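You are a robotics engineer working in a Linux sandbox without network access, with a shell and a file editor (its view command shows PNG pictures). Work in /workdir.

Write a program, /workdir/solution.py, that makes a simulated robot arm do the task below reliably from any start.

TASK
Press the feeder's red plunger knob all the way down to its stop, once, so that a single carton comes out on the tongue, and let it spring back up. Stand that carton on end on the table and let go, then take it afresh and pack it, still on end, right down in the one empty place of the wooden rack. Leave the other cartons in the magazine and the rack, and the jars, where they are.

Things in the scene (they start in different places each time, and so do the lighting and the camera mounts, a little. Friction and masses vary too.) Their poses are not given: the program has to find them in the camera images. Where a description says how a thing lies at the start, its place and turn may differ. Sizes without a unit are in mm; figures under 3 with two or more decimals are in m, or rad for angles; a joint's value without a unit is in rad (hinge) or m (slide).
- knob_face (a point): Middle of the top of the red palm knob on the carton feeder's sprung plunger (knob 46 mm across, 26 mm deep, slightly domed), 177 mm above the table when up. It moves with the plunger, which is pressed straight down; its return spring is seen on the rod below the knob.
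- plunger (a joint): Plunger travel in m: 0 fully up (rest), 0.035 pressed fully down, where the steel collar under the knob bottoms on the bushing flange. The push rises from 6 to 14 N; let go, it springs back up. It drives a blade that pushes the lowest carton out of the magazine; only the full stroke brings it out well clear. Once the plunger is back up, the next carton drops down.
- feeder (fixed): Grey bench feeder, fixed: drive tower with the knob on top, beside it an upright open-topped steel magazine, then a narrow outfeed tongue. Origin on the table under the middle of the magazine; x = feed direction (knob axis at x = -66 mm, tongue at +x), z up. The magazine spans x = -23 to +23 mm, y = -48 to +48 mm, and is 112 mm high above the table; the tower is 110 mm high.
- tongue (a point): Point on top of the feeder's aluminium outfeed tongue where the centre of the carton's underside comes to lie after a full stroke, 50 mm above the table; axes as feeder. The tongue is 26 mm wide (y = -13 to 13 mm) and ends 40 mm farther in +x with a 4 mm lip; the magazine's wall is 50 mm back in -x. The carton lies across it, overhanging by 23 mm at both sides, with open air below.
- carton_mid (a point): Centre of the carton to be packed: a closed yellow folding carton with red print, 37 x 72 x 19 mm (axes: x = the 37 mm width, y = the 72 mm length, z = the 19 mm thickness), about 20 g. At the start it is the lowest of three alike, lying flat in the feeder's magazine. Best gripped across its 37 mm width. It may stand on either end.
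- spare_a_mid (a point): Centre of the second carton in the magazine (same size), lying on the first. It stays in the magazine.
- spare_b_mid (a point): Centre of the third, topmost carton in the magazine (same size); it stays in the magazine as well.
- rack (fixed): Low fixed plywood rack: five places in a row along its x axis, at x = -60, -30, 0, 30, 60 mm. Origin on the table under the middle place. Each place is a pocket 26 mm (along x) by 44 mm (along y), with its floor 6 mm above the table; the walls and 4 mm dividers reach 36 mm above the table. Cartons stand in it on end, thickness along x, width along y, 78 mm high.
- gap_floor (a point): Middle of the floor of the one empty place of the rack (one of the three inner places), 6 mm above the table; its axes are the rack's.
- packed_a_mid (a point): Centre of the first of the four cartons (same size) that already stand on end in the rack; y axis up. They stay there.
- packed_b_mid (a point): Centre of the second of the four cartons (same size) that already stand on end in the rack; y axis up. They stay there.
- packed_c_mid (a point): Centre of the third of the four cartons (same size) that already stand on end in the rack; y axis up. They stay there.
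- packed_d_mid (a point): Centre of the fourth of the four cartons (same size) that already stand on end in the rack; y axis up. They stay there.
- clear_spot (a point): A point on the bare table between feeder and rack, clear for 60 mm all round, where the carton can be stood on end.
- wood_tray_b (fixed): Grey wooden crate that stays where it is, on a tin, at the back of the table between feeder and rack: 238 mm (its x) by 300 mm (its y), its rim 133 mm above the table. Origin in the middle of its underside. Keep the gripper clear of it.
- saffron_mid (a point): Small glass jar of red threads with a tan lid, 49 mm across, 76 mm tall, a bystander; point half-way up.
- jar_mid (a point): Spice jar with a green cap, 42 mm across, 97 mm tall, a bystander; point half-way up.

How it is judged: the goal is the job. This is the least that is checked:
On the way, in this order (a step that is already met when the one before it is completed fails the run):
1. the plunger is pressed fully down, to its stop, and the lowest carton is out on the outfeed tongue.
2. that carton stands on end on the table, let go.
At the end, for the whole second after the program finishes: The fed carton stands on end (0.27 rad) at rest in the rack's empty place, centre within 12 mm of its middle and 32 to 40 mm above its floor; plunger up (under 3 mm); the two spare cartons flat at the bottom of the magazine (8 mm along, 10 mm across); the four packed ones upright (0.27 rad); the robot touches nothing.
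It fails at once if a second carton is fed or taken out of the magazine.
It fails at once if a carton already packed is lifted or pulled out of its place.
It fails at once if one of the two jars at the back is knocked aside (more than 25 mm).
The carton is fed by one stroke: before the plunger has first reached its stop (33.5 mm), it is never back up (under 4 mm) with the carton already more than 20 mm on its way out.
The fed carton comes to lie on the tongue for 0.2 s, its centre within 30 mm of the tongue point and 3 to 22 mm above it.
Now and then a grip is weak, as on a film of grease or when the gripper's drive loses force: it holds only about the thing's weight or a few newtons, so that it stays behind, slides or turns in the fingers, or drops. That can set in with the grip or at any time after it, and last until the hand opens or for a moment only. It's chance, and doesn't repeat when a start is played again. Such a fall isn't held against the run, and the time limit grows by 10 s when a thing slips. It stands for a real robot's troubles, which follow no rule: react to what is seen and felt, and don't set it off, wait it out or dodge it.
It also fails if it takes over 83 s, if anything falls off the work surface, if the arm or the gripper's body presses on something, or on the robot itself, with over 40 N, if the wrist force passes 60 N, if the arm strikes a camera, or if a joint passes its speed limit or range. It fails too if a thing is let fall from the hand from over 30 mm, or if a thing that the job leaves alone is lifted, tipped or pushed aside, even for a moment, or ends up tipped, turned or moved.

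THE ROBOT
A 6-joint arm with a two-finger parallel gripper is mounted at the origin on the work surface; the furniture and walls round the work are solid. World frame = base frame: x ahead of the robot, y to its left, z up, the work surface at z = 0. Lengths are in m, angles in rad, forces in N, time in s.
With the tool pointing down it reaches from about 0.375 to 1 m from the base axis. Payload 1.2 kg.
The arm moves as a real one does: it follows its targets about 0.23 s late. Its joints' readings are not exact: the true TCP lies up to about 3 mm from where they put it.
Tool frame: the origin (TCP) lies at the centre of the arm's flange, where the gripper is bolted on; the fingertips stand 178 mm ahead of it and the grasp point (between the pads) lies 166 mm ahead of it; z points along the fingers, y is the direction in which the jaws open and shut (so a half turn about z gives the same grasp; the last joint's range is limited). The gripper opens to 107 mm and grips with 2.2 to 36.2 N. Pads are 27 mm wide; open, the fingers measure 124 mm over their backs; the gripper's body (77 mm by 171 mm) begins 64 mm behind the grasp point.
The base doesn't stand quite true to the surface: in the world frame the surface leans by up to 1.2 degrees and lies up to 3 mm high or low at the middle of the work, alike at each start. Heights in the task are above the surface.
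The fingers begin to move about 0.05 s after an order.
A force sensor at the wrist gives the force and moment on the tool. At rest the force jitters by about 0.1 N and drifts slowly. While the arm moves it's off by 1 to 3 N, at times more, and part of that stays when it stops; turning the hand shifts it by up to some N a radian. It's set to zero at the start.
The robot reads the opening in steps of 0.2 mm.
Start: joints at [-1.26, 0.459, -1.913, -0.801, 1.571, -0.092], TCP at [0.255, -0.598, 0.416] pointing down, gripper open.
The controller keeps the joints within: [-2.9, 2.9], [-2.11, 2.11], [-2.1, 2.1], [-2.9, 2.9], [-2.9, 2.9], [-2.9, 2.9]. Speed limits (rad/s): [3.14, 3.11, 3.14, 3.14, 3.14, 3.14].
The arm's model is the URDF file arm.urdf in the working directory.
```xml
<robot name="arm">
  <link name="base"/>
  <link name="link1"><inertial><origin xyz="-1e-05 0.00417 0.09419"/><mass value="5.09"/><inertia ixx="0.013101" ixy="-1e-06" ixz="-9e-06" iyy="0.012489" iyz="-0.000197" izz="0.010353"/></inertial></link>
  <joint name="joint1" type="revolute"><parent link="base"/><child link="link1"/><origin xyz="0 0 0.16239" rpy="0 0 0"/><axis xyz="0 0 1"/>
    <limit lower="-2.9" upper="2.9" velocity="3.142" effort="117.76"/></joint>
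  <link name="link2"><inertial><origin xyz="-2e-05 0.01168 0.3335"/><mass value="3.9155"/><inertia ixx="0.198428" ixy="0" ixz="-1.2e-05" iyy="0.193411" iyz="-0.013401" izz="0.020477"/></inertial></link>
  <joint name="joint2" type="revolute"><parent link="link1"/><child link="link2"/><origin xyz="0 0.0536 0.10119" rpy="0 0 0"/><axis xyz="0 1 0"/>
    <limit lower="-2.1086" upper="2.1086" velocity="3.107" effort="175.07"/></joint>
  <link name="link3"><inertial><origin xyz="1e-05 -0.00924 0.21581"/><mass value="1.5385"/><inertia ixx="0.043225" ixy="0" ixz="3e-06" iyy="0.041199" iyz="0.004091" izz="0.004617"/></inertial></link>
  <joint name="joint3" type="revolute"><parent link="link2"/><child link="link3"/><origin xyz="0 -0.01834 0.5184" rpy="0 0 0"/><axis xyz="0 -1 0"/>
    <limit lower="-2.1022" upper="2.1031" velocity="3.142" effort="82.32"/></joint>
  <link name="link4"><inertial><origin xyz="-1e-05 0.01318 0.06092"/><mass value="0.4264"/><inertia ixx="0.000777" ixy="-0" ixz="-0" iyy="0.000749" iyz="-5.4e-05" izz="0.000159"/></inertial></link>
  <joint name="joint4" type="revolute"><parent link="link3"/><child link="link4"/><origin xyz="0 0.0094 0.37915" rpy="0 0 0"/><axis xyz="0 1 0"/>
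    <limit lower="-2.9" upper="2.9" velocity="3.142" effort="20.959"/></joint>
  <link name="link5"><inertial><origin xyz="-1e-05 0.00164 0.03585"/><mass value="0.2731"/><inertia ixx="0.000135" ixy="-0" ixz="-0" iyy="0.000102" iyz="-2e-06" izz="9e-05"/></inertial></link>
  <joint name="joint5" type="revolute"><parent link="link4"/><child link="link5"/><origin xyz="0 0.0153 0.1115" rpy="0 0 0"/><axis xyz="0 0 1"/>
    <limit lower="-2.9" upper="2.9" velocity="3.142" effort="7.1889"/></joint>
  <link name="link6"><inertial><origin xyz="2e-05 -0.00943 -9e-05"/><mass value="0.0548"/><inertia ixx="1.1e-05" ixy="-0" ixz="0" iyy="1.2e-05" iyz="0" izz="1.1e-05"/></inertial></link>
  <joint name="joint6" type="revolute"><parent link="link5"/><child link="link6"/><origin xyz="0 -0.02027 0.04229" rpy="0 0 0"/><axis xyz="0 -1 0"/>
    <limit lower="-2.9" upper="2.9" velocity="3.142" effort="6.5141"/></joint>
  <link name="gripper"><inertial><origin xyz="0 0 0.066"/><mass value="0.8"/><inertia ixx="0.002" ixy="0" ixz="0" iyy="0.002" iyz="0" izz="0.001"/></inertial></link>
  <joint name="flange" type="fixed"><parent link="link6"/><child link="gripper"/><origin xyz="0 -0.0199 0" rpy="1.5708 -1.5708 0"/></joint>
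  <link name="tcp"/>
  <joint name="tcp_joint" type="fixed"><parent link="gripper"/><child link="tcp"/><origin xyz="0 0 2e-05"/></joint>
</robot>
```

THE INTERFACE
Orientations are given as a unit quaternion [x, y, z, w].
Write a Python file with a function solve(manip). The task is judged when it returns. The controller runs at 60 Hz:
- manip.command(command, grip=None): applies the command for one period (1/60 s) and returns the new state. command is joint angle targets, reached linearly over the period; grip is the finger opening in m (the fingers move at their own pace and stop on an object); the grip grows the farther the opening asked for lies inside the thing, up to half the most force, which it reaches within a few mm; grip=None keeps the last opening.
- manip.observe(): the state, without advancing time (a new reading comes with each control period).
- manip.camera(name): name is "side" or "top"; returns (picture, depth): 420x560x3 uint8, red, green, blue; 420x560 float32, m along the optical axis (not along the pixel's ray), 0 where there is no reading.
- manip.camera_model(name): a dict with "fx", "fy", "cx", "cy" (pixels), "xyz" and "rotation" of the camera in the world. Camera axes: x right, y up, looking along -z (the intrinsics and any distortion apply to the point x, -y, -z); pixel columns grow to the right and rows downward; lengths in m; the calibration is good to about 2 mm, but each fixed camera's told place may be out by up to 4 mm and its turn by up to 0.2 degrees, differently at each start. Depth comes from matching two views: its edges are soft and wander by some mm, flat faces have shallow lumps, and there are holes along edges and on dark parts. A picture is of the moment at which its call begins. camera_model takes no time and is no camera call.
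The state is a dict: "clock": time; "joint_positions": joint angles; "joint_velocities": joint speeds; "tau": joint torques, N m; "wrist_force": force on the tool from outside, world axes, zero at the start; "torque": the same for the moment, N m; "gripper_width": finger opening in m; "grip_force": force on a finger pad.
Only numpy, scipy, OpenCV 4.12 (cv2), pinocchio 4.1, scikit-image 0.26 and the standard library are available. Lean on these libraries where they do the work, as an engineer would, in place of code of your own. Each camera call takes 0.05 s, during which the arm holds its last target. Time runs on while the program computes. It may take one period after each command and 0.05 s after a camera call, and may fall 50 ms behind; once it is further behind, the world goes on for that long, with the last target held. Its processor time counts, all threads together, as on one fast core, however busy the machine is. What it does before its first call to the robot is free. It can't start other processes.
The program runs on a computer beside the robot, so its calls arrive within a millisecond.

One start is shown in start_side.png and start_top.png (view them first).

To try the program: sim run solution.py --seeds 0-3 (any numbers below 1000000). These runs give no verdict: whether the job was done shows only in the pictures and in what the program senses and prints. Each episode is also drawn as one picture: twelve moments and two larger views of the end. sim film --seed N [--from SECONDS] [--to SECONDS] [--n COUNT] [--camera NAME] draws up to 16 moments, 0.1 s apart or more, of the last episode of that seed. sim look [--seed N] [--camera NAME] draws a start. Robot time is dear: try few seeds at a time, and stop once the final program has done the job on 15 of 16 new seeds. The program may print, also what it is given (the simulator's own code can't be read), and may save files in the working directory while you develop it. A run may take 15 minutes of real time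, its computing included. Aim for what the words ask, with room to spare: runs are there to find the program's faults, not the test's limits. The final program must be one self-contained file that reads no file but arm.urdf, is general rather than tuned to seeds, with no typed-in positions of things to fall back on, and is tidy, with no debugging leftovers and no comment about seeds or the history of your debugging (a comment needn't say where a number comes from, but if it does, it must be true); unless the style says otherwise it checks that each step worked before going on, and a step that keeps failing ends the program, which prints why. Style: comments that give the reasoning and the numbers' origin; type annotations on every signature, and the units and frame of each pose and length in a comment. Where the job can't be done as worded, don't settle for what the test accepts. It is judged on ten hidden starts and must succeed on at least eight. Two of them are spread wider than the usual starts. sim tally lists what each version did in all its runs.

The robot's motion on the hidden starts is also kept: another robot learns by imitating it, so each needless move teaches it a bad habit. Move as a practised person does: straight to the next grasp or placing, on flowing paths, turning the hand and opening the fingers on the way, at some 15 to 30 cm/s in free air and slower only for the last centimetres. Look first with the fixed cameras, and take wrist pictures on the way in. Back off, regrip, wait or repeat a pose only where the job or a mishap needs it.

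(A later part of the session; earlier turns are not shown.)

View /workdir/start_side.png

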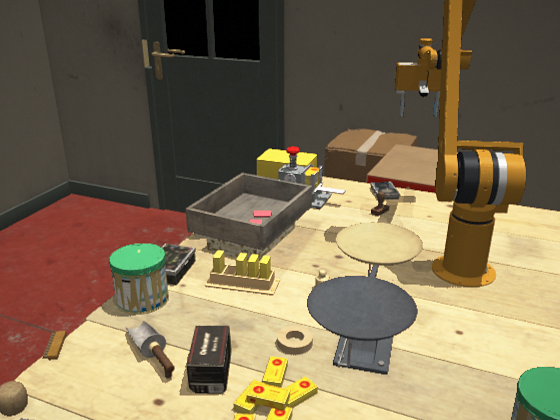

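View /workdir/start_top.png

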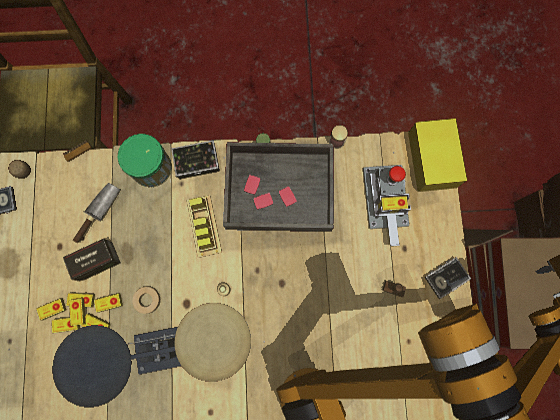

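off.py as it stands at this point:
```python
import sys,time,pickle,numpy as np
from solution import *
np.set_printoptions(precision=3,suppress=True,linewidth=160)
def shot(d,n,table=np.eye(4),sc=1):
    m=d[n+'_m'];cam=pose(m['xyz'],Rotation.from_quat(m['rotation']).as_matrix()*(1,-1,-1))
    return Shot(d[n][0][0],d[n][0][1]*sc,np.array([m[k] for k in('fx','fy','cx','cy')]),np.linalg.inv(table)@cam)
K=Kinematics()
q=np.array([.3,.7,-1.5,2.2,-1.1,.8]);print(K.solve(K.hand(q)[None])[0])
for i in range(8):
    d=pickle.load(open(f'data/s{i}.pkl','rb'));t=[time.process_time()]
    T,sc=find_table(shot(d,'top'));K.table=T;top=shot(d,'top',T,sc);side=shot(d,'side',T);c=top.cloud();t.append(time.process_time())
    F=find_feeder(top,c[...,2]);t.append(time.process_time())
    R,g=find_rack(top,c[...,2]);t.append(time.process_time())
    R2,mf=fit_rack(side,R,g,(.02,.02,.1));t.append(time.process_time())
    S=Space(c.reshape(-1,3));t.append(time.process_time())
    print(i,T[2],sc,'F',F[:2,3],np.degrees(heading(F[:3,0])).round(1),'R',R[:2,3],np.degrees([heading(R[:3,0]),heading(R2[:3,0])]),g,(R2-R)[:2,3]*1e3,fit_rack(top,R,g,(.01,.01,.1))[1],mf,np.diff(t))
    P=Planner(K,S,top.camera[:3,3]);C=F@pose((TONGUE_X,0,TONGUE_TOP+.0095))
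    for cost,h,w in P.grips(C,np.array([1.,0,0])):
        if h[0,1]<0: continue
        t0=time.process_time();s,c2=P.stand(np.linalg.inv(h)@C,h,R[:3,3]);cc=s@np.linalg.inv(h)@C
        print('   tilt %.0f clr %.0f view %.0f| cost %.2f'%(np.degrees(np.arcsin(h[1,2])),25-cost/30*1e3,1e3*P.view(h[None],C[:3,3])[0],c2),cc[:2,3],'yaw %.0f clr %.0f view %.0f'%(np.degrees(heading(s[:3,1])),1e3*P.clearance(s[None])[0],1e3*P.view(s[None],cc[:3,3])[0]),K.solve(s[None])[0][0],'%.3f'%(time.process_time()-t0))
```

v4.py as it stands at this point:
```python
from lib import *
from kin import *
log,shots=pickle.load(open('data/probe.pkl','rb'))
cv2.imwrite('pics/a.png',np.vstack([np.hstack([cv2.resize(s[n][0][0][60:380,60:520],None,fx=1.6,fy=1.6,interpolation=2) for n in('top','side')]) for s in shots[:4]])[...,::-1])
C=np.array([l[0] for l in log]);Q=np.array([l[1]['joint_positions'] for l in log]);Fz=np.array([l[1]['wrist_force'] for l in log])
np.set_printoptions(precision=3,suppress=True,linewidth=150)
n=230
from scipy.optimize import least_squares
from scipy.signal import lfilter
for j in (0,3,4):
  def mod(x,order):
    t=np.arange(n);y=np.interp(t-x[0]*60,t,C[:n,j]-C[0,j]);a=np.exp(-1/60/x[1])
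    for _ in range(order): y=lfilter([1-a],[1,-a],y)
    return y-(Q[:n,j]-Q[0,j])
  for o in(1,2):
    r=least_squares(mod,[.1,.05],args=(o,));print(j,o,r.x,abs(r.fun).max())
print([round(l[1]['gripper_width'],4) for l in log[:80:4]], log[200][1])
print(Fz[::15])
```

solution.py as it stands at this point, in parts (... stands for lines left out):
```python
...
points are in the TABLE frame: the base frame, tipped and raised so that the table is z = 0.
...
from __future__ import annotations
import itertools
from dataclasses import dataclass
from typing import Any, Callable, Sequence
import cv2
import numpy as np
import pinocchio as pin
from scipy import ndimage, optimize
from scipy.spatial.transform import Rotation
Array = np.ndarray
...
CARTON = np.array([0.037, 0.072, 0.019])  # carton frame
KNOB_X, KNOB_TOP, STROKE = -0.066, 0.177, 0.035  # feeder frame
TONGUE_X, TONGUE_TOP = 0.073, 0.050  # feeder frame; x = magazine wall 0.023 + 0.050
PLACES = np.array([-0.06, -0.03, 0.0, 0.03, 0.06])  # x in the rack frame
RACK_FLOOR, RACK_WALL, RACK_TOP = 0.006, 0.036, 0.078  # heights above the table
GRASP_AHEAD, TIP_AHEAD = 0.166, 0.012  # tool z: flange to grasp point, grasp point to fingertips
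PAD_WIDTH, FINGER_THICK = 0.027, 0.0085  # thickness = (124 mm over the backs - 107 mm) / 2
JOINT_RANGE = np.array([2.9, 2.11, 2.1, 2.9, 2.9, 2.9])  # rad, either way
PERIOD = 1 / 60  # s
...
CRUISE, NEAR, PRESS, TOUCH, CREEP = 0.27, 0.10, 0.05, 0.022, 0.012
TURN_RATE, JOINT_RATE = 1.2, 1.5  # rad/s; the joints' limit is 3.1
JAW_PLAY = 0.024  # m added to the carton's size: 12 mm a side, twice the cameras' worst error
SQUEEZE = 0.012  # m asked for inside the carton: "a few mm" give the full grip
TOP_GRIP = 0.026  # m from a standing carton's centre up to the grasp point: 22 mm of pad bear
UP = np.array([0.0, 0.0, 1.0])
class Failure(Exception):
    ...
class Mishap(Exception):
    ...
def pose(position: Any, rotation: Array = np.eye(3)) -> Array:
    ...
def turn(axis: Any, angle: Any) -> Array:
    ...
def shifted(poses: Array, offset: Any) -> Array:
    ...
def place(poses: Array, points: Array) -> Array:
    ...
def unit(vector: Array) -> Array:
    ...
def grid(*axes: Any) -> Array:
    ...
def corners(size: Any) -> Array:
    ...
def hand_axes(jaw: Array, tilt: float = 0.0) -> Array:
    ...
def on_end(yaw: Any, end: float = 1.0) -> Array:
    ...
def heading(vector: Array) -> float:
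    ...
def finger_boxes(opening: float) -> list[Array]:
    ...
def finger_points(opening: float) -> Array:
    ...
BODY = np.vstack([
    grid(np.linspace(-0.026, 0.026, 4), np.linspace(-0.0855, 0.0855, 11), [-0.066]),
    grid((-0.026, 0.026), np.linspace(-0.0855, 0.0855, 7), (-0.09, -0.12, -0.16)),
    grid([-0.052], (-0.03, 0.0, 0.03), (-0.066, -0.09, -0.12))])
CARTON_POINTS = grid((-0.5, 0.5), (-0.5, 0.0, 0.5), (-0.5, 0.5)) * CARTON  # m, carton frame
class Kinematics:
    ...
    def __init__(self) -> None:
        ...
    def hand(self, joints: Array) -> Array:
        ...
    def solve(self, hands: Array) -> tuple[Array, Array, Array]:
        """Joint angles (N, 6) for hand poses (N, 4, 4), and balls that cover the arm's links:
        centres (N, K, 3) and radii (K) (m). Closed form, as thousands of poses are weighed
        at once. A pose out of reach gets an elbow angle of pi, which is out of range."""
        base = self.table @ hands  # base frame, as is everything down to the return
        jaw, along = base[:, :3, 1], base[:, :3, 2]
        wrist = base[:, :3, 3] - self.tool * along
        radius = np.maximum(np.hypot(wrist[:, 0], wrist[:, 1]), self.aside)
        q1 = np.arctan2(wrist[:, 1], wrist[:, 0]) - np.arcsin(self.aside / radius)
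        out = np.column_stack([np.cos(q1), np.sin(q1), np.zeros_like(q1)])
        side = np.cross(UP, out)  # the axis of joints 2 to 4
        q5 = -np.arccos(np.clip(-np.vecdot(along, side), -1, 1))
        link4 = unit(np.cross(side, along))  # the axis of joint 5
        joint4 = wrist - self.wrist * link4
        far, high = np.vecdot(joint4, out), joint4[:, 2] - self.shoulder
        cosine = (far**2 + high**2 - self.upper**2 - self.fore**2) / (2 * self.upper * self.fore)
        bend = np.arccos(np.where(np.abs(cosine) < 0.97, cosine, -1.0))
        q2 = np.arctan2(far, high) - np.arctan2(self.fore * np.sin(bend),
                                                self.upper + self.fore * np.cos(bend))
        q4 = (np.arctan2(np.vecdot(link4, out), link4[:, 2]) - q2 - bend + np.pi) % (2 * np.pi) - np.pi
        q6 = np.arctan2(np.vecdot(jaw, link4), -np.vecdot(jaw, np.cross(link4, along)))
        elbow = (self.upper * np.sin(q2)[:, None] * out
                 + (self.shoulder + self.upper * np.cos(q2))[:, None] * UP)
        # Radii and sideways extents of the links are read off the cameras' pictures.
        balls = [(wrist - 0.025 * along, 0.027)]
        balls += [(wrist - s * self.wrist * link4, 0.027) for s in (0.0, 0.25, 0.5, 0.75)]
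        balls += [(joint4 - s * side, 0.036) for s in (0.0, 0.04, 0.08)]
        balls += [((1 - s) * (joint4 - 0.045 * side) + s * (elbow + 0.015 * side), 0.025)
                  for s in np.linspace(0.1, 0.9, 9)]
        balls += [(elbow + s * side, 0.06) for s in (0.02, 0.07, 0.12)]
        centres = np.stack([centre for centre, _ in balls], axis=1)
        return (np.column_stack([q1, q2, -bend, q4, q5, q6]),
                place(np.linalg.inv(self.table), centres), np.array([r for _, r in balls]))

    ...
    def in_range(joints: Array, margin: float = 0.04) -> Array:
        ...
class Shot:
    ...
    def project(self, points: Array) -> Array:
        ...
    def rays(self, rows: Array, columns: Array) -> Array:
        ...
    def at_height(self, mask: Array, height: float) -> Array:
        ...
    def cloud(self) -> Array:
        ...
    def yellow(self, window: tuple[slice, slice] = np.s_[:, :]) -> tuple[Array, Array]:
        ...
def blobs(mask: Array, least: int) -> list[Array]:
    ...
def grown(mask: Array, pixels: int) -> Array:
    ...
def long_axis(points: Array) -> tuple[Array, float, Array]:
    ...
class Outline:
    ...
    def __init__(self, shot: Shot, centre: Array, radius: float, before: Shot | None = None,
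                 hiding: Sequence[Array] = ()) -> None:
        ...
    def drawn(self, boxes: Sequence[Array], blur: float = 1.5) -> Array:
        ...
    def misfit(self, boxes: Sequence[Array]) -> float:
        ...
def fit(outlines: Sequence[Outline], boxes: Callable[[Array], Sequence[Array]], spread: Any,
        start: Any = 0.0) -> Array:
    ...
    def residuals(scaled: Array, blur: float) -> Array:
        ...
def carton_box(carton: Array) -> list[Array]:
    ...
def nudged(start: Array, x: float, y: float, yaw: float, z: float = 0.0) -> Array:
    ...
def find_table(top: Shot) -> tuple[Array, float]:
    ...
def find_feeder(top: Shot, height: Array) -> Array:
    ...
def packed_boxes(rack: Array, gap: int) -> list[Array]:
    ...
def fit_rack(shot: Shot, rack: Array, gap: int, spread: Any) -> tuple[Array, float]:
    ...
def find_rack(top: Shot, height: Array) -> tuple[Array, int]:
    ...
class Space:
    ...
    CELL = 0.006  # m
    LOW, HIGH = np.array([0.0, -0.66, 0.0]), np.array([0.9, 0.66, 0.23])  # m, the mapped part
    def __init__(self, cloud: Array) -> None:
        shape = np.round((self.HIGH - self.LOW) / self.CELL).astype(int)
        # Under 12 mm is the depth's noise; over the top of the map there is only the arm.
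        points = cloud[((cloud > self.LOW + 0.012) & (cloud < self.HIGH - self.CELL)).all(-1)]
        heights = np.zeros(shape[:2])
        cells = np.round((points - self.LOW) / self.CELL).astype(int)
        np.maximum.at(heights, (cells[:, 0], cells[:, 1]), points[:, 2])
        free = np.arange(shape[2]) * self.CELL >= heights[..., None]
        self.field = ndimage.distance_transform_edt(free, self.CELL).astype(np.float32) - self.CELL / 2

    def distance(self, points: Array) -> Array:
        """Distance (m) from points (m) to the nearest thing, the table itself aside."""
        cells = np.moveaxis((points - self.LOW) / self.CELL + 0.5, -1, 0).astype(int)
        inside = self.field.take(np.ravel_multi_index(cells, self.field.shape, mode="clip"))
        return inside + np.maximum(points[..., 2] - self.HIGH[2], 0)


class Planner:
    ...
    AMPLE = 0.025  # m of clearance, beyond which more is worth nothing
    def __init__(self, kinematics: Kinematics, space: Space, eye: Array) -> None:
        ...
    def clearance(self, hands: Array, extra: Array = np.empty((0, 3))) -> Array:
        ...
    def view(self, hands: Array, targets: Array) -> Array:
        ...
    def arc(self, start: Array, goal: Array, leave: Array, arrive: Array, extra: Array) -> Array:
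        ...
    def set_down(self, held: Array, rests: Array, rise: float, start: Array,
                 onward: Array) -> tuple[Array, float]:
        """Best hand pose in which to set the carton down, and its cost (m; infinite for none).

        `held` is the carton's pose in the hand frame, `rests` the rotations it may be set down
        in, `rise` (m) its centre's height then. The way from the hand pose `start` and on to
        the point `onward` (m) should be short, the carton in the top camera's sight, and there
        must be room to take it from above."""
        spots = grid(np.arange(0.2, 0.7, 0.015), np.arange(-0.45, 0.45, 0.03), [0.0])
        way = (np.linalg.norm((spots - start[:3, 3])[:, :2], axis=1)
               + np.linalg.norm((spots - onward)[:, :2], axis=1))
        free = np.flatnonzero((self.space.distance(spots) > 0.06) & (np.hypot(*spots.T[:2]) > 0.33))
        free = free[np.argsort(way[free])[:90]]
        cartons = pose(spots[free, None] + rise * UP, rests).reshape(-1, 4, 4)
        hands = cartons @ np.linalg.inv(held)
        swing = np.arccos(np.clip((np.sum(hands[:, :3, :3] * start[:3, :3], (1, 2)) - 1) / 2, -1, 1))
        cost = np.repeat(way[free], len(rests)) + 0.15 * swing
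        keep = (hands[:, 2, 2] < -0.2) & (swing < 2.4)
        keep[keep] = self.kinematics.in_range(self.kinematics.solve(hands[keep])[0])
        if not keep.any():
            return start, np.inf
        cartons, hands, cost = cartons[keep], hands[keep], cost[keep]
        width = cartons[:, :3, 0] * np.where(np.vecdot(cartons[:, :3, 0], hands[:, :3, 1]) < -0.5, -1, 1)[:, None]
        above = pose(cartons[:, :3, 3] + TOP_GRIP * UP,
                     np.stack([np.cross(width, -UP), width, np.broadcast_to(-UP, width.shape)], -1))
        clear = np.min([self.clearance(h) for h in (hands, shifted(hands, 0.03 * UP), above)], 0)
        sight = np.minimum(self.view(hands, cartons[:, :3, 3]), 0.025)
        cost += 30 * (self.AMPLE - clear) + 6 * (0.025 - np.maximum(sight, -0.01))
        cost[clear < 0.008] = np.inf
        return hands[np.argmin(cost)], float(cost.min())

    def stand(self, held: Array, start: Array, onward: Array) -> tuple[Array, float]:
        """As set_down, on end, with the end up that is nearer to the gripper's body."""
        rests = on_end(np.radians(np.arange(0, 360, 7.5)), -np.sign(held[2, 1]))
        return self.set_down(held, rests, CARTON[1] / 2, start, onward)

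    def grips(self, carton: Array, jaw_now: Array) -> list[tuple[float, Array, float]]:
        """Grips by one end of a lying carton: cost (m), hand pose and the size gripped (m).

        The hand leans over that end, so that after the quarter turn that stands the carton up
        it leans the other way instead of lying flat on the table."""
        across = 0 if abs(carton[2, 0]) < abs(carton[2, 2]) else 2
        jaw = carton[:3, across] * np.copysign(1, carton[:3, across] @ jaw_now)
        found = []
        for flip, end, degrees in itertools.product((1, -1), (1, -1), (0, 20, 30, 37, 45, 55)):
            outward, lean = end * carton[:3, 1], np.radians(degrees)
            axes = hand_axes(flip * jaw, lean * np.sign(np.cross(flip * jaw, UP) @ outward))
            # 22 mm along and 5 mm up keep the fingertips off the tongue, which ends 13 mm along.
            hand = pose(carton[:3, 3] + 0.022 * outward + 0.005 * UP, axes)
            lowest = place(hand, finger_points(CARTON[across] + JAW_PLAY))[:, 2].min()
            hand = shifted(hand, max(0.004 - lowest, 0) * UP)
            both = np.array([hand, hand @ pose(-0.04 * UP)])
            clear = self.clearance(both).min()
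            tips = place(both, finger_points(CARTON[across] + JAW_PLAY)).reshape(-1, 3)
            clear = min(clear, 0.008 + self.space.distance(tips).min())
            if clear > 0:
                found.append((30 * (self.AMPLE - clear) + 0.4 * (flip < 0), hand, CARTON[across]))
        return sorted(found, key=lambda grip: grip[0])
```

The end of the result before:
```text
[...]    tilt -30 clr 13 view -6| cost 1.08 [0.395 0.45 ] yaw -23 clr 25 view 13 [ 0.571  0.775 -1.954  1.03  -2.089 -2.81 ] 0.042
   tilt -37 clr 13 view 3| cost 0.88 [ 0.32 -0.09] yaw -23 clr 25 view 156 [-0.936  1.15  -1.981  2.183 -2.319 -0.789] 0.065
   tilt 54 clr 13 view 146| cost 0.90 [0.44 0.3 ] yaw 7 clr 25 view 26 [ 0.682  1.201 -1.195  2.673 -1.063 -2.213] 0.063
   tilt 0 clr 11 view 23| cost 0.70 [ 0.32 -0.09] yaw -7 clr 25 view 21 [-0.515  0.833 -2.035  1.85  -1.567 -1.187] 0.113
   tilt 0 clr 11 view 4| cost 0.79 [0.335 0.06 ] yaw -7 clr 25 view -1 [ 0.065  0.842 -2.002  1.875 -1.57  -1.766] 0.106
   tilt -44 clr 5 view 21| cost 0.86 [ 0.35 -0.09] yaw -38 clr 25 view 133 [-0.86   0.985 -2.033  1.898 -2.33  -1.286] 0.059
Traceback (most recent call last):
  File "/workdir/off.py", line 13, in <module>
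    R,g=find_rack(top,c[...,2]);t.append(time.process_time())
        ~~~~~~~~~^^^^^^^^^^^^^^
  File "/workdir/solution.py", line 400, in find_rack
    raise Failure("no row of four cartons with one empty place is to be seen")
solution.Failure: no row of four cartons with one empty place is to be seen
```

```bash
cd /workdir; python - <<'E'
s=open('solution.py').read()
s=s.replace("-np.vecdot(jaw, np.cross(link4, along)))","np.vecdot(jaw, np.cross(link4, along)))")
s=s.replace("np.arctan2(np.vecdot(jaw, link4), np.vecdot(jaw, np.cross(link4, along)))","np.arctan2(-np.vecdot(jaw, link4), -np.vecdot(jaw, np.cross(link4, along)))")
s=s.replace('''with the end up that is nearer to the gripper's body."""
        rests = on_end(np.radians(np.arange(0, 360, 7.5)), -np.sign(held[2, 1]))''','''with the gripped end up."""
        rests = on_end(np.radians(np.arange(0, 360, 7.5)), np.copysign(1, np.linalg.inv(held)[1, 3]))''')
s=s.replace('''               + np.linalg.norm((spots - onward)[:, :2], axis=1))''','''               + 0.3 * np.linalg.norm((spots - onward)[:, :2], axis=1))''')
s=s.replace('''        self.field = ndimage''','''        self.heights = heights
        self.field = ndimage''')
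s=s.replace('''    def distance(self, points''','''    def height(self, point: Array) -> float:
        """Height (m) of what stood at the start within 12 mm of this point (m)."""
        row, column = np.clip(np.round((point - self.LOW) / self.CELL).astype(int)[:2], 2, None)
        return float(self.heights[row - 2:row + 3, column - 2:column + 3].max(initial=0.0))

    def distance(self, points''')
s=s[:s.index("            if clear > 0:\n")]+'''            if clear > 0:
                hidden = self.view(both[1:], carton[:3, 3])[0] < 0.03
                cost = 15 * (self.AMPLE - clear) + 0.4 * (flip < 0) + 0.3 * hidden + 0.01 * abs(degrees - 38)
                found.append((cost, hand, CARTON[across]))
        return sorted(found, key=lambda grip: grip[0])

    def pick(self, carton: Array, jaw_now: Array, onward: Array) -> tuple[Array, float, Array]:
        """Hand pose to take a lying carton in, the size gripped (m), and the hand pose to set it
        down in: on end if any grip allows that, else as it lies, where there is more room."""
        grips = self.grips(carton, jaw_now)
        best: tuple[float, tuple[Array, float, Array] | None] = (np.inf, None)
        for rank, (cost, hand, size) in enumerate(grips):
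            if rank >= 2 and best[1] is not None:
                break
            down, more = self.stand(np.linalg.inv(hand) @ carton, hand, onward)
            if cost + more < best[0]:
                best = cost + more, (hand, size, down)
        if best[1] is not None:
            return best[1]
        for _, hand, size in grips:
            down, cost = self.lay(np.linalg.inv(hand) @ carton, hand, onward)
            if cost < np.inf:
                return hand, size, down
        raise Failure("the carton lies where the gripper cannot get at it")

    def lay(self, held: Array, start: Array, onward: Array) -> tuple[Array, float]:
        """As set_down, on the face that is lowest now."""
        now = (start @ held)[:3, :3]
        axis = np.argmax(np.abs(now[2]))
        level = Rotation.align_vectors(UP, now[:, axis] * np.sign(now[2, axis]))[0].as_matrix()
        rests = turn(UP, np.radians(np.arange(0, 360, 15))) @ level @ now
        return self.set_down(held, rests, CARTON[axis] / 2, start, onward)

    def upright(self, position: Array, jaw: Array, jaw_now: Array) -> Array:
        """Hand pose pointing down at `position` (m), the jaws along `jaw` whichever way round
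        is clear and takes less turning."""
        jaw = unit(jaw * (1, 1, 0)) * np.copysign(1, jaw @ jaw_now)
        hands = pose(position, np.array([hand_axes(jaw), hand_axes(-jaw)]))
        clear = self.clearance(hands)
        if clear.max() == -1:
            raise Failure(f"the point {position.round(3)} is out of the arm's reach")
        return hands[int(clear[0] < min(clear[1], 0.004))]


# --------------------------------------------------------------------------------- motion

Leg = tuple[Array, float]  # hand poses (N, 4, 4) or one pose to go straight to; speed (m/s)


class Robot:
    """Flowing moves, with an eye on the wrist force and on what is in the fingers."""

    def __init__(self, manip: Any, kinematics: Kinematics) -> None:
        self.manip, self.kinematics = manip, kinematics
        self.state = manip.observe()
        self.target = np.array(self.state["joint_positions"])
        self.opening = self.state["gripper_width"]  # m, as ordered
        self.holding = 0.0  # m, the size of what is in the fingers
        self.forces = [np.zeros(3)] * 12  # N, base frame, the latest readings

    def hand(self) -> Array:
        """Hand pose now."""
        return self.kinematics.hand(np.array(self.manip.observe()["joint_positions"]))

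    def aim(self) -> Array:
        """Hand pose last ordered."""
        return self.kinematics.hand(self.target)

    def step(self, joints: Array) -> None:
        self.target = joints
        self.state = self.manip.command(joints, self.opening)
        self.forces = self.forces[1:] + [np.array(self.state["wrist_force"])]
        if self.holding and self.state["gripper_width"] < self.holding - 0.006:
            self.holding = 0.0
            raise Mishap("the carton slipped out of the fingers")

    def route(self, legs: Sequence[Leg], start: Array) -> Array:
        """Joint angles, one row a period, along the legs from the joint angles `start`."""
        joints, times = [start[None]], [np.zeros(1)]
        last = self.kinematics.hand(start)
        for hands, speed in legs:
            if hands.ndim == 2:
                u = np.linspace(0, 1, 16)[:, None]
                swing = Rotation.from_matrix(last[:3, :3].T @ hands[:3, :3]).as_rotvec()
                hands = pose((1 - u) * last[:3, 3] + u * hands[:3, 3],
                             last[:3, :3] @ Rotation.from_rotvec(u * swing).as_matrix())
            angles = self.kinematics.solve(hands)[0]
            if not self.kinematics.in_range(angles, 0.005).all():
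                raise Failure("a move would take a joint out of its range")
            turns = Rotation.from_matrix(hands[:, :3, :3])
            times.append(np.max([np.linalg.norm(np.diff(hands[:, :3, 3], axis=0), axis=1) / speed,
                                 (turns[1:] * turns[:-1].inv()).magnitude() / TURN_RATE,
                                 np.abs(np.diff(angles, axis=0)).max(1) / JOINT_RATE], 0))
            joints.append(angles[1:])
            last = hands[-1]
        clock = np.cumsum(np.concatenate(times))
        ticks = np.arange(0, clock[-1] + PERIOD, PERIOD)
        return np.column_stack([np.interp(ticks, clock, column) for column in np.vstack(joints).T])

    def follow(self, route: Array, opening: float | None = None, after: float = 0.0,
               feel_below: float = -np.inf, push: float = 0.0, settle: float = np.inf) -> bool:
        """Run along a route, rounded off in time. True if it ended on a contact.

        The fingers go to `opening` (m) `after` some seconds. Once the grasp point is below the
        height `feel_below` (m), `push` (N) of extra upward force is a contact; the reference is
        taken just before, as the sensor's offset wanders. The move ends when the hand is within
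        `settle` (m) of the end."""
        window = np.hanning(17)[1:-1]  # a quarter of a second to gather or lose speed
        padded = np.pad(route, ((len(window) - 1,) * 2, (0, 0)), mode="edge")
        route = np.column_stack([np.convolve(c, window / window.sum(), "valid") for c in padded.T])
        end = self.kinematics.hand(route[-1])[:3, 3]
        reference = None
        for tick in range(len(route) + 60):
            if opening is not None and tick * PERIOD >= after:
                self.opening = opening
            self.step(route[min(tick, len(route) - 1)])
            here = self.hand()[:3, 3]
            if reference is None and here[2] < feel_below:
                reference = np.median(self.forces, axis=0)[2]
            touched = reference is not None and self.forces[-1][2] - reference > push
            if touched or np.linalg.norm(self.forces[-1]) > 35:
                self.step(np.array(self.state["joint_positions"]))
                if not touched:
                    raise Mishap("the hand ran into something")
                return True
            if tick >= len(route) - 1 and np.linalg.norm(here - end) < settle:
                break
        return False

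    def move(self, *legs: Leg, **options: Any) -> bool:
        """Run along the legs in one flow; options and result as for follow."""
        return self.follow(self.route(legs, self.target), **options)

    def grip(self, size: float) -> None:
        """Close on something of this size (m), and check that it is there."""
        self.opening = size - SQUEEZE
        widths = []
        for _ in range(45):
            self.step(self.target)
            widths.append(self.state["gripper_width"])
            if len(widths) > 10 and np.ptp(widths[-5:]) < 0.0005:
                break
        if abs(widths[-1] - size) > 0.004:
            self.release(size + JAW_PLAY)
            raise Mishap(f"the fingers stopped at {widths[-1] * 1000:.0f} mm, not on the carton")
        self.holding = widths[-1]

    def release(self, opening: float) -> None:
        """Open the fingers towards `opening` (m), until they are well off the carton."""
        self.holding, self.opening = 0.0, opening
        for _ in range(30):
            self.step(self.target)
            if self.state["gripper_width"] > opening - 0.006:
                break

    def shoot(self, name: str) -> Shot:
        """A picture, with its camera's pose in the base frame."""
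        colour, depth = self.manip.camera(name)
        model = self.manip.camera_model(name)
        axes = Rotation.from_quat(model["rotation"]).as_matrix() * (1, -1, -1)
        return Shot(colour, depth, np.array([model[k] for k in ("fx", "fy", "cx", "cy")]),
                    pose(model["xyz"], axes))


# ------------------------------------------------------------------------------------ job

class Job:
    """The steps of the task, each with its check."""

    def __init__(self, robot: Robot) -> None:
        """Survey the scene, while the arm is still out of both cameras' way."""
        self.robot, self.kinematics = robot, robot.kinematics
        top, side = robot.shoot("top"), robot.shoot("side")
        self.kinematics.table, self.depth_scale = find_table(top)
        for shot in (top, side):
            shot.camera = np.linalg.inv(self.kinematics.table) @ shot.camera
        top.depth = top.depth * self.depth_scale
        self.first = {"top": top, "side": side}
        cloud = top.cloud()
        self.feeder = find_feeder(top, cloud[..., 2])
        self.rack, self.gap = find_rack(top, cloud[..., 2])
        self.planner = Planner(self.kinematics, Space(cloud.reshape(-1, 3)), top.camera[:3, 3])
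        # Each camera is some mm out. These are what to add to a true point (m) to get the point
        # as the camera has it: for the top one it is learnt from the stood carton, and the side
        # one's is kept relative to the top one's, at the rack.
        self.top_error = np.zeros(3)
        side_rack = fit_rack(side, self.rack, self.gap, (0.02, 0.02, 0.002))[0]
        self.side_error = side_rack[:3, 3] - self.rack[:3, 3]
        self.stood = False  # whether the carton has stood on the table, let go

    def look(self, name: str) -> Shot:
        """A picture, corrected for what is known of its camera's error."""
        shot = self.robot.shoot(name)
        error = self.top_error + (self.side_error if name == "side" else 0.0)
        shot.camera = shifted(self.first[name].camera, -error)
        shot.depth = shot.depth * (self.depth_scale if name == "top" else 1.0)
        return shot

    def outline(self, name: str, centre: Array, radius: float, hand_hides: bool = True) -> Outline:
        """A fresh look at what is newly yellow within `radius` (m) of `centre` (m)."""
        hand, opening = self.robot.hand(), self.robot.state["gripper_width"]
        boxes = finger_boxes(opening) + [corners((0.052, 0.171, 0.1)) - 0.116 * UP]
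        return Outline(self.look(name), centre, radius, self.first[name],
                       [place(hand, box) for box in boxes] if hand_hides else ())

    def pocket(self) -> Array:
        """Pose of the empty place's floor, with the rack's axes."""
        return shifted(self.rack @ pose((PLACES[self.gap], 0, RACK_FLOOR)), -self.top_error)

    def run(self) -> None:
        carton = self.feeder @ pose((TONGUE_X, 0, TONGUE_TOP + CARTON[2] / 2))
        jaw = -self.feeder[:3, 0]
        plan = self.planner.pick(carton, jaw, self.rack[:3, 3])
        self.press(jaw)
        for _ in range(7):
            try:
                if abs(carton[2, 1]) < 0.9:
                    plan = plan or self.planner.pick(carton, self.robot.aim()[:3, 1], self.rack[:3, 3])
                    carton = self.stand(carton, *plan)
                if not self.is_packed(carton):
                    self.pack(carton)
                print("Done: the carton stands in the rack's empty place.")
                return
            except Mishap as mishap:
                print(f"At {self.robot.state['clock']:.1f} s {mishap}.")
                carton, plan = self.search(), None
        raise Failure("the carton could not be packed in seven tries")

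    def press(self, jaw: Array) -> None:
        """Swing in over the knob, closing the fingers, and press it to its stop with their tips.

        The wrist folds over on the way, which only a move in joint space can do."""
        robot = self.robot
        knob = place(self.feeder, np.array([[KNOB_X, 0, KNOB_TOP]]))[0]
        tangent = unit(np.cross(knob, UP))
        for lean in np.radians(np.arange(0, 25, 3)):  # a far knob needs a lean, for joint 4's sake
            axes = turn(tangent, lean) @ hand_axes(jaw)
            reach = -place(pose(np.zeros(3), axes), finger_points(0.0))[:, 2].min()
            touch = pose(knob - TIP_AHEAD * axes[:, 2] * (1, 1, 0) + reach * UP, axes)
            above = self.kinematics.solve(shifted(touch, 0.06 * UP)[None])[0][0]
            if self.kinematics.in_range(above):
                break
        else:
            raise Failure("the knob is out of the arm's reach")
        ease = (1 - np.cos(np.linspace(0, 0.85 * np.pi, 150)))[:, None]
        swing = robot.target + ease / ease[-1] * (above - robot.target)
        # The knob's height is good to 7 mm, so that is how far the creep extends round the stop.
        down = robot.route([(shifted(touch, 0.008 * UP), NEAR),
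                            (shifted(touch, (0.007 - STROKE) * UP), PRESS),
                            (shifted(touch, (-0.014 - STROKE) * UP), CREEP)], above)
        # The spring gives 14 N at most, so 21 N is the stop.
        if not robot.follow(np.vstack([swing, down]), opening=0.0, after=0.8, settle=0.0005,
                            feel_below=touch[2, 3] + 0.012, push=21.0):
            raise Failure("the plunger's stop was not felt")
        off = robot.hand()[2, 3] - (touch[2, 3] - STROKE)  # m
        if off > 0.012:
            raise Failure("the plunger jammed short of its stop")
        self.kinematics.table = shifted(self.kinematics.table, off * UP)  # the stop gauges the table

    def reach(self, goal: Array, arrive: Array, opening: float, last: Sequence[Leg] = (),
              **options: Any) -> bool:
        """With an empty hand: up and over to the hand pose `goal`, coming in along `arrive`,
        the fingers going to `opening` (m) on the way; then on along the `last` legs."""
        robot = self.robot
        start = robot.aim()
        lifted = shifted(start, (STROKE + 0.012) * UP if robot.opening == 0 else 0.0)
        path = self.planner.arc(lifted, goal, UP, arrive, finger_points(opening))
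        return robot.move((lifted, 1.3 * NEAR), (path, CRUISE), *last, opening=opening,
                          after=0.8 if robot.opening == 0 else 0.0, **options)

    def carry(self, held: Array, goal: Array, lift: float, settle: float) -> None:
        """Lift the carton (pose `held` in the hand frame) straight by `lift` (m), then take it
        over to the hand pose `goal`, to within `settle` (m), arriving from above."""
        lifted = shifted(self.robot.aim(), lift * UP)
        load = np.vstack([place(held, CARTON_POINTS), finger_points(self.robot.holding)])
        path = self.planner.arc(lifted, goal, UP, -UP, load)
        self.robot.move((lifted, NEAR), (path, CRUISE), settle=settle)

    def stand(self, carton: Array, grip: Array, size: float, down: Array) -> Array:
        """Take the lying carton at the hand pose `grip` across `size` (m), and let it go at the
        hand pose `down`. Returns the pose it stands in."""
        robot = self.robot
        held = np.linalg.inv(grip) @ carton  # hand frame
        self.reach(grip @ pose(-0.04 * UP), grip[:3, 2], size + JAW_PLAY)
        outline = self.outline("top", carton[:3, 3], 0.065)
        carton = nudged(carton, *fit([outline], lambda v: carton_box(nudged(carton, *v)), (0.01, 0.01, 0.1)))
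        if outline.seen.sum() > 60 and outline.misfit(carton_box(carton)) < 0.5:
            grip = carton @ np.linalg.inv(held)
        elif outline.drawn(carton_box(carton)).sum() > 150:
            raise Mishap("the carton is not where it should lie")
        robot.move((grip @ pose(-0.022 * UP), NEAR), (grip, 0.7 * NEAR), settle=0.002,
                   feel_below=grip[2, 3] + 0.02, push=7.0)
        robot.grip(size)
        held = np.linalg.inv(robot.hand()) @ grip @ held
        held[1, 3] = 0.0  # the jaws centre it

        slipped = False
        for _ in range(3):
            self.carry(held, shifted(down, 0.025 * UP), 0.0 if slipped else 0.015, settle=0.012)
            now = self.turned_in_hand(held)
            if now is None:
                break
            print("The carton has turned or slid in the fingers; allowing for it.")
            held, slipped = now, True
            down, cost = self.planner.stand(held, robot.aim(), self.rack[:3, 3])
            if cost == np.inf:
                down, cost = self.planner.lay(held, robot.aim(), self.rack[:3, 3])
            if cost == np.inf:
                raise Failure("there is no way to set the carton down as it is now held")
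        # The grip's place along the carton is as uncertain as the camera, so feel for the table.
        spare = place(down, finger_points(size))[:, 2].min() - 0.002
        robot.move((shifted(down, 0.008 * UP), PRESS), (shifted(down, -min(0.012, spare) * UP), TOUCH),
                   feel_below=down[2, 3] + 0.018, push=3.5, settle=0.002)
        carton = robot.hand() @ held
        robot.release(size + JAW_PLAY)
        if abs(carton[2, 1]) < 0.9:
            raise Mishap("the carton had to be laid down for a better grip")

        carton = pose((*carton[:2, 3], CARTON[1] / 2), on_end(heading(carton[:3, 0])))
        outline = self.outline("top", carton[:3, 3] + 0.02 * UP, 0.06)
        x, y, yaw = fit([outline], lambda v: carton_box(nudged(carton, *v)), (0.006, 0.006, 0.03))
        if outline.misfit(carton_box(nudged(carton, x, y, yaw))) > 0.45:
            raise Mishap("the carton is not seen standing")
        self.stood = True
        # The arm knows where the carton stands: across the jaws by their centring, and the other
        # way by the height it was taken at. So the rest is the camera's error, 9 mm at most.
        if slipped or np.linalg.norm(self.top_error + (x, y, 0)) > 0.009:
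            return nudged(carton, x, y, yaw)
        self.top_error += (x, y, 0)
        return carton

    def turned_in_hand(self, held: Array) -> Array | None:
        """The carton's pose in the hand frame if the top camera shows it is no longer `held`."""
        hand = self.robot.hand()
        outline = self.outline("top", hand[:3, 3], 0.085)

        def moved(v: Array) -> Array:
            """Carton pose in the hand frame, shifted by v[:3] (m), pivoted on the pads by v[3]."""
            return pose(v[:3], turn((0, 1, 0), v[3])) @ held

        def boxes(v: Array) -> list[Array]:
            return carton_box(hand @ moved(v))

        spread = (0.005, 0.005, 0.005, 1.0)
        best = fit([outline], boxes, spread[:3] + (0.01,))
        unmoved = outline.misfit(boxes(best))
        if unmoved < 0.25 and np.linalg.norm(best[:3]) < 0.011:
            return None
        starts = sorted(grid([0], [0], [0], np.radians(np.arange(-120, 121, 15))),
                        key=lambda v: outline.misfit(boxes(v)))
        best = min((fit([outline], boxes, spread, start) for start in starts[:3]),
                   key=lambda v: outline.misfit(boxes(v)) + 5 * np.linalg.norm(v[:3]))
        if outline.misfit(boxes(best)) > 0.5 or (abs(best[3]) < 0.1 and np.linalg.norm(best[:3]) < 0.011):
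            return None
        return moved(best * (1, 0, 1, 1))

    def pack(self, carton: Array) -> None:
        """Take the standing carton from above and put it down in the empty place."""
        robot, width = self.robot, CARTON[0]
        start = robot.aim()
        grip = self.planner.upright(carton[:3, 3] + TOP_GRIP * UP, carton[:3, 0], start[:3, 1])
        if np.linalg.norm((grip - start)[:3, 3]) < 0.03 and grip[:3, 1] @ start[:3, 1] > 0.95:
            robot.move((grip, NEAR), settle=0.001)  # the open jaws swing up round the carton
        else:
            if np.linalg.norm((grip - start)[:3, 3]) < 0.04:
                robot.move((shifted(start, 0.05 * UP), NEAR))
            self.reach(shifted(grip, 0.045 * UP), -UP, width + JAW_PLAY, [(grip, 0.7 * NEAR)],
                       settle=0.002, feel_below=grip[2, 3] + 0.03, push=7.0)
        robot.grip(width)
        held = np.linalg.inv(grip) @ pose(carton[:3, 3], on_end(heading(grip[:3, 1])))  # hand frame

        pocket = self.pocket()
        seat = self.planner.upright(pocket[:3, 3] + (CARTON[1] / 2 + TOP_GRIP) * UP, pocket[:3, 1], grip[:3, 1])
        over = (RACK_TOP - RACK_FLOOR + 0.014) * UP  # the carton's foot clears its neighbours' tops
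        self.carry(held, shifted(seat, over), 0.02, settle=0.003)
        self.insert(self.lined_up(seat, held))
        robot.release(width + 0.016)
        robot.move((shifted(robot.aim(), 0.03 * UP), NEAR), (shifted(robot.aim(), 0.075 * UP), 0.7 * CRUISE),
                   settle=0.01)
        self.check_packed()

    def lined_up(self, seat: Array, held: Array) -> Array:
        """The hand pose `seat` corrected for where the side camera sees the held carton.

        That camera has just the same error for the carton as for the rack right under it. It
        cannot tell nearer from lower, so the place across the jaws is left to the top one."""
        hand = self.robot.hand()
        outline = self.outline("side", (hand @ held)[:3, 3], 0.075)

        def moved(v: Array) -> Array:
            """Carton pose in the hand frame, shifted by v[:3] (m), pivoted on the pads by v[3]."""
            return pose(v[:3], turn((0, 1, 0), v[3])) @ held

        values = fit([outline], lambda v: carton_box(hand @ moved(v)), (0.005, 0.0012, 0.004, 0.05))
        if outline.misfit(carton_box(hand @ moved(values))) > 0.5:
            print("The side camera has no clear view of the carton; going by the top one and by feel.")
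            return seat
        return seat @ held @ np.linalg.inv(moved(values))

    def insert(self, seat: Array) -> None:
        """Lower the carton until it is felt on the floor, at about the hand pose `seat`.

        If it lands on the rim instead, try beside that, first across the jaws, where the aim is
        least sure. The steps are smaller than the pocket's 7 mm of play."""
        robot, depth = self.robot, RACK_WALL - RACK_FLOOR
        for x, y in ((0, 0), (0, 1), (0, -1), (1, 0), (-1, 0), (0, 2), (0, -2), (1, 1), (-1, -1), (1, -1), (-1, 1)):
            goal = shifted(seat, 0.004 * (self.rack[:3, :3] @ (x, y, 0)))
            here = robot.aim()
            if (x, y) == (0, 0):
                legs = [(shifted(goal, (depth + 0.04) * UP), NEAR), (shifted(goal, (depth + 0.008) * UP), NEAR)]
            else:
                rise = (here[2, 3] - goal[2, 3] + 0.005) * UP
                robot.move((shifted(here, 0.005 * UP), PRESS), (shifted(goal, rise), TOUCH), settle=0.001)
                legs = []
            legs += [(shifted(goal, (depth - 0.002) * UP), TOUCH), (shifted(goal, 0.005 * UP), PRESS),
                     (shifted(goal, -0.005 * UP), TOUCH)]
            robot.move(*legs, feel_below=goal[2, 3] + depth + 0.012, push=4.0, settle=0.001)
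            if robot.hand()[2, 3] < goal[2, 3] + 0.012:
                return
            print("The carton met the rim of its place; trying beside that.")
        raise Failure("the carton does not go into the empty place")

    def is_packed(self, carton: Array) -> bool:
        """Whether this carton pose is right down in the empty place."""
        off = carton[:3, 3] - self.pocket()[:3, 3] - CARTON[1] / 2 * UP
        return bool(self.stood and abs(carton[2, 1]) > 0.9 and np.linalg.norm(off) < 0.009)

    def check_packed(self) -> None:
        """See that the carton's top is level with its neighbours'."""
        pocket = self.pocket()
        top = pocket @ pose((0, 0, (RACK_TOP + RACK_WALL) / 2 - RACK_FLOOR))
        outline = self.outline("side", top[:3, 3] + 0.01 * UP, 0.055)

        def boxes(v: Array) -> list[Array]:
            return [place(top, corners((CARTON[2], CARTON[0], RACK_TOP - RACK_WALL + v[2])) + v * (1, 1, 0.5))]

        values = fit([outline], boxes, (0.003, 0.003, 0.015))
        if outline.misfit(boxes(values)) > 0.5 or abs(values[2]) > 0.007:
            raise Mishap("the carton is not seen right down in its place")

    def search(self) -> Array:
        """Swing the arm out of the top camera's way, and find the carton's pose."""
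        robot = self.robot
        if robot.holding:
            raise Failure("the way is blocked with the carton in the hand")
        start = robot.aim()
        lost_at = start[:3, 3] * (1, 1, 0)
        round_it = lost_at + grid((-0.06, 0.06), (-0.06, 0.06), [0.02])
        radius = np.clip(np.linalg.norm(lost_at), 0.42, 0.55)
        swings = np.radians(np.arange(-75, 76, 7.5))
        views = np.array([pose(radius * np.array([np.cos(a), np.sin(a), 0]) + 0.2 * UP,
                               hand_axes(unit(start[:3, 1] * (1, 1, 0)))) for a in swings])
        views = views[self.planner.clearance(views, finger_points(0.06)) > 0.02]
        views = views[np.all([self.planner.view(views, point) > 0.02 for point in round_it], 0)]
        views = views[np.argsort(np.linalg.norm(views[:, :3, 3] - start[:3, 3], axis=1))]
        if not len(views):
            raise Failure("the arm cannot get out of the camera's way")
        robot.opening = max(robot.opening, CARTON[0] + 0.016)
        robot.move((shifted(start, 0.03 * UP), NEAR))
        for view in (views[0], views[np.argmax(np.linalg.norm(views[:, :3, 3] - views[0, :3, 3], axis=1))]):
            self.reach(view, UP, CARTON[0] + JAW_PLAY, settle=0.01)
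            carton = self.find_carton()
            if carton is not None:
                return carton
        raise Failure("the carton is nowhere to be seen")

    def find_carton(self) -> Array | None:
        """Pose of the one newly yellow thing in the top picture, resting on one of its faces."""
        shot = self.look("top")
        cloud = shot.cloud()
        new = (shot.yellow()[0] > 0.5) & ~grown(self.first["top"].yellow()[0] > 0.4, 1)
        in_feeder = np.abs(place(np.linalg.inv(self.feeder), cloud.reshape(-1, 3))[:, :2]) < (0.035, 0.06)
        new &= (np.abs(cloud[..., 2] - 0.07) < 0.09) & ~in_feeder.all(1).reshape(new.shape)
        found = []
        for blob in blobs(cv2.morphologyEx(new.astype(np.uint8), cv2.MORPH_CLOSE, np.ones((5, 5))), 50)[:2]:
            height = np.percentile(cloud[blob, 2], 80)
            centre, yaw, _ = long_axis(shot.at_height(blob, height))
            middle = np.array([*centre, height])
            outline = Outline(shot, middle, 0.06, self.first["top"])
            under = self.planner.space.height(middle + self.top_error)
            supports = [0.0] if under < 0.02 else [0.0, TONGUE_TOP if abs(under - TONGUE_TOP) < 0.012 else under]
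            if np.linalg.norm(centre - self.pocket()[:2, 3]) < 0.025:
                supports = [RACK_FLOOR, RACK_WALL, RACK_TOP]
            flat = turn(UP, yaw + np.pi / 2)
            for axes in (flat, flat @ turn((0, 1, 0), np.pi / 2), on_end(yaw), on_end(yaw + np.pi / 2)):
                tall = np.abs(axes[2]) @ CARTON
                support = min(supports, key=lambda s: abs(s + tall - height))
                guess = pose((*centre, support + tall / 2), axes)
                carton = nudged(guess, *fit([outline], lambda v: carton_box(nudged(guess, *v)), (0.01, 0.01, 0.3)))
                # 1 cm of height unexplained weighs as much as a twentieth of the outline.
                found.append((outline.misfit(carton_box(carton)) + 5 * abs(support + tall - height), carton))
        misfit, carton = min(found, key=lambda f: f[0], default=(1.0, None))
        if misfit > 0.6:
            return None
        self.stood |= abs(carton[2, 1]) > 0.9 and carton[2, 3] < CARTON[1] / 2 + 0.001
        return carton


KINEMATICS = Kinematics()


def solve(manip: Any) -> None:
    """Do the job, or say why not."""
    try:
        Job(Robot(manip, KINEMATICS)).run()
    except (Failure, Mishap) as reason:
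        print(f"Stopped: {reason}.")
'''
open('solution.py','w').write(s)
E
cat > off.py <<'E'
import sys,time,pickle,numpy as np,glob
from solution import *
import solution
np.set_printoptions(precision=3,suppress=True,linewidth=160)
class Fake:
    def __init__(s,d): s.d=d
    def camera(s,n): return s.d[n][0]
    def camera_model(s,n): return s.d[n+'_m']
    def observe(s): return s.d['s']
if __name__=='__main__':
  K=Kinematics()
  q=np.array([.3,.7,-1.5,2.2,-1.1,.8]);print(K.solve(K.hand(q)[None])[0])
  for f in sorted(glob.glob('data/s*.pkl')):
    d=pickle.load(open(f,'rb'));t=time.process_time()
    try: J=Job(Robot(Fake(d),Kinematics()))
    except Failure as e: print(f,e);continue
    C=J.feeder@pose((TONGUE_X,0,TONGUE_TOP+.0095));h,w,s=J.planner.pick(C,-J.feeder[:3,0],J.rack[:3,3]);cc=s@np.linalg.inv(h)@C;P=J.planner
    print(f,J.side_error*1e3,'tilt %.0f'%np.degrees(np.arcsin(h[1,2])),cc[:2,3],'yaw %.0f clr %.0f view %.0f'%(np.degrees(heading(s[:3,1])),1e3*P.clearance(s[None])[0],1e3*P.view(s[None],cc[:3,3])[0]),K.solve(np.array([h,s]))[0].ravel(),'%.2f'%(time.process_time()-t))
    o=Outline(J.first['top'],J.rack[:3,3]+.06*UP,.09)
    def bx(v): return [b+J.rack[:3,:2]@v[2*k:2*k+2] for k,b in enumerate(packed_boxes(J.rack,J.gap))]
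    print('    indiv',(fit([o],bx,[.005]*8)*1e3).reshape(4,2).T.round(1).tolist())
E
OMP_NUM_THREADS=1 python off.py
cat > t.py <<'E'
from off import *
d=pickle.load(open('data/s6.pkl','rb'));R=Robot(Fake(d),Kinematics());top=R.shoot('top');h=top.cloud()[...,2]
y=top.yellow()[0];tall=(y>.5)&(h>.048)
cv2.imwrite('pics/a.png',cv2.resize(np.hstack([top.colour[100:300,130:270,::-1],np.dstack([y*255,y*255,tall*255])[100:300,130:270].astype('u1')]),None,fx=5,fy=5,interpolation=0))
E
python t.py
```

View /workdir/pics/a.png

```text
[[ 0.3  0.7 -1.5  2.2 -1.1  0.8]]
data/s0.pkl [-10.825  13.309   0.   ] tilt 35 [ 0.335 -0.12 ] yaw -0 clr 23 view 64 [-0.832  1.098 -1.512  2.477 -2.11   0.918 -0.031  0.957 -2.017  1.698 -0.646  1.52 ] 0.65
    indiv [[-0.0, -0.0, 0.1, 0.0], [-0.1, 0.2, 0.0, 0.3]]
data/s1.pkl [ 0.638 -2.382  0.   ] tilt 36 [ 0.41 -0.36] yaw 68 clr 25 view 32 [-0.829  1.165 -1.428  2.701 -1.87   0.421 -1.016  0.738 -2.025  1.127 -2.056 -0.409] 0.55
    indiv [[0.1, -0.0, 0.2, -0.3], [-0.3, -0.3, 0.7, 0.2]]
data/s2.pkl [-2.445 12.957  0.   ] tilt 36 [ 0.335 -0.12 ] yaw -0 clr 22 view 71 [-0.929  1.09  -1.596  2.473 -2.054  0.769 -0.031  0.957 -2.017  1.698 -0.646  1.52 ] 0.53
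    indiv [[-0.3, -0.1, 0.2, -0.1], [-0.2, -0.1, 0.4, 0.0]]
data/s3.pkl [ 3.64  -2.095  0.   ] tilt 37 [ 0.335 -0.18 ] yaw -0 clr 25 view 28 [-0.894  1.203 -1.281  2.769 -1.944  0.546 -0.211  0.879 -2.053  1.509 -0.675  1.229] 0.41
    indiv [[0.4, 0.3, -0.4, -0.4], [-0.6, 0.2, 0.2, 0.4]]
data/s4.pkl [1.95  8.053 0.   ] tilt 36 [ 0.305 -0.18 ] yaw -7 clr 25 view 58 [-0.735  1.101 -1.477  2.475 -2.131  0.983 -0.22   0.927 -2.056  1.611 -0.651  1.423] 0.46
    indiv [[0.5, 0.1, -0.9, -0.5], [0.0, 0.1, -0.4, 0.3]]
data/s5.pkl [0.731 4.422 0.   ] tilt 44 [ 0.335 -0.09 ] yaw -0 clr 25 view 62 [-0.911  1.164 -1.561  2.6   -2.098  0.622  0.003  0.926 -2.017  1.771 -0.785  1.574] 0.41
    indiv [[0.6, 0.0, -0.3, -0.2], [-0.0, -0.3, 0.7, -0.1]]
data/s6.pkl no row of four cartons with one empty place is to be seen
data/s7.pkl [0.064 1.911 0.   ] tilt 30 [ 0.35 -0.12] yaw 7 clr 25 view 56 [-0.904  1.052 -1.593  2.438 -1.949  0.76   0.006  0.943 -2.047  1.511 -0.537  1.325] 0.44
    indiv [[0.6, 1.0, -0.1, -0.4], [0.1, 0.2, -0.3, 0.1]]
```

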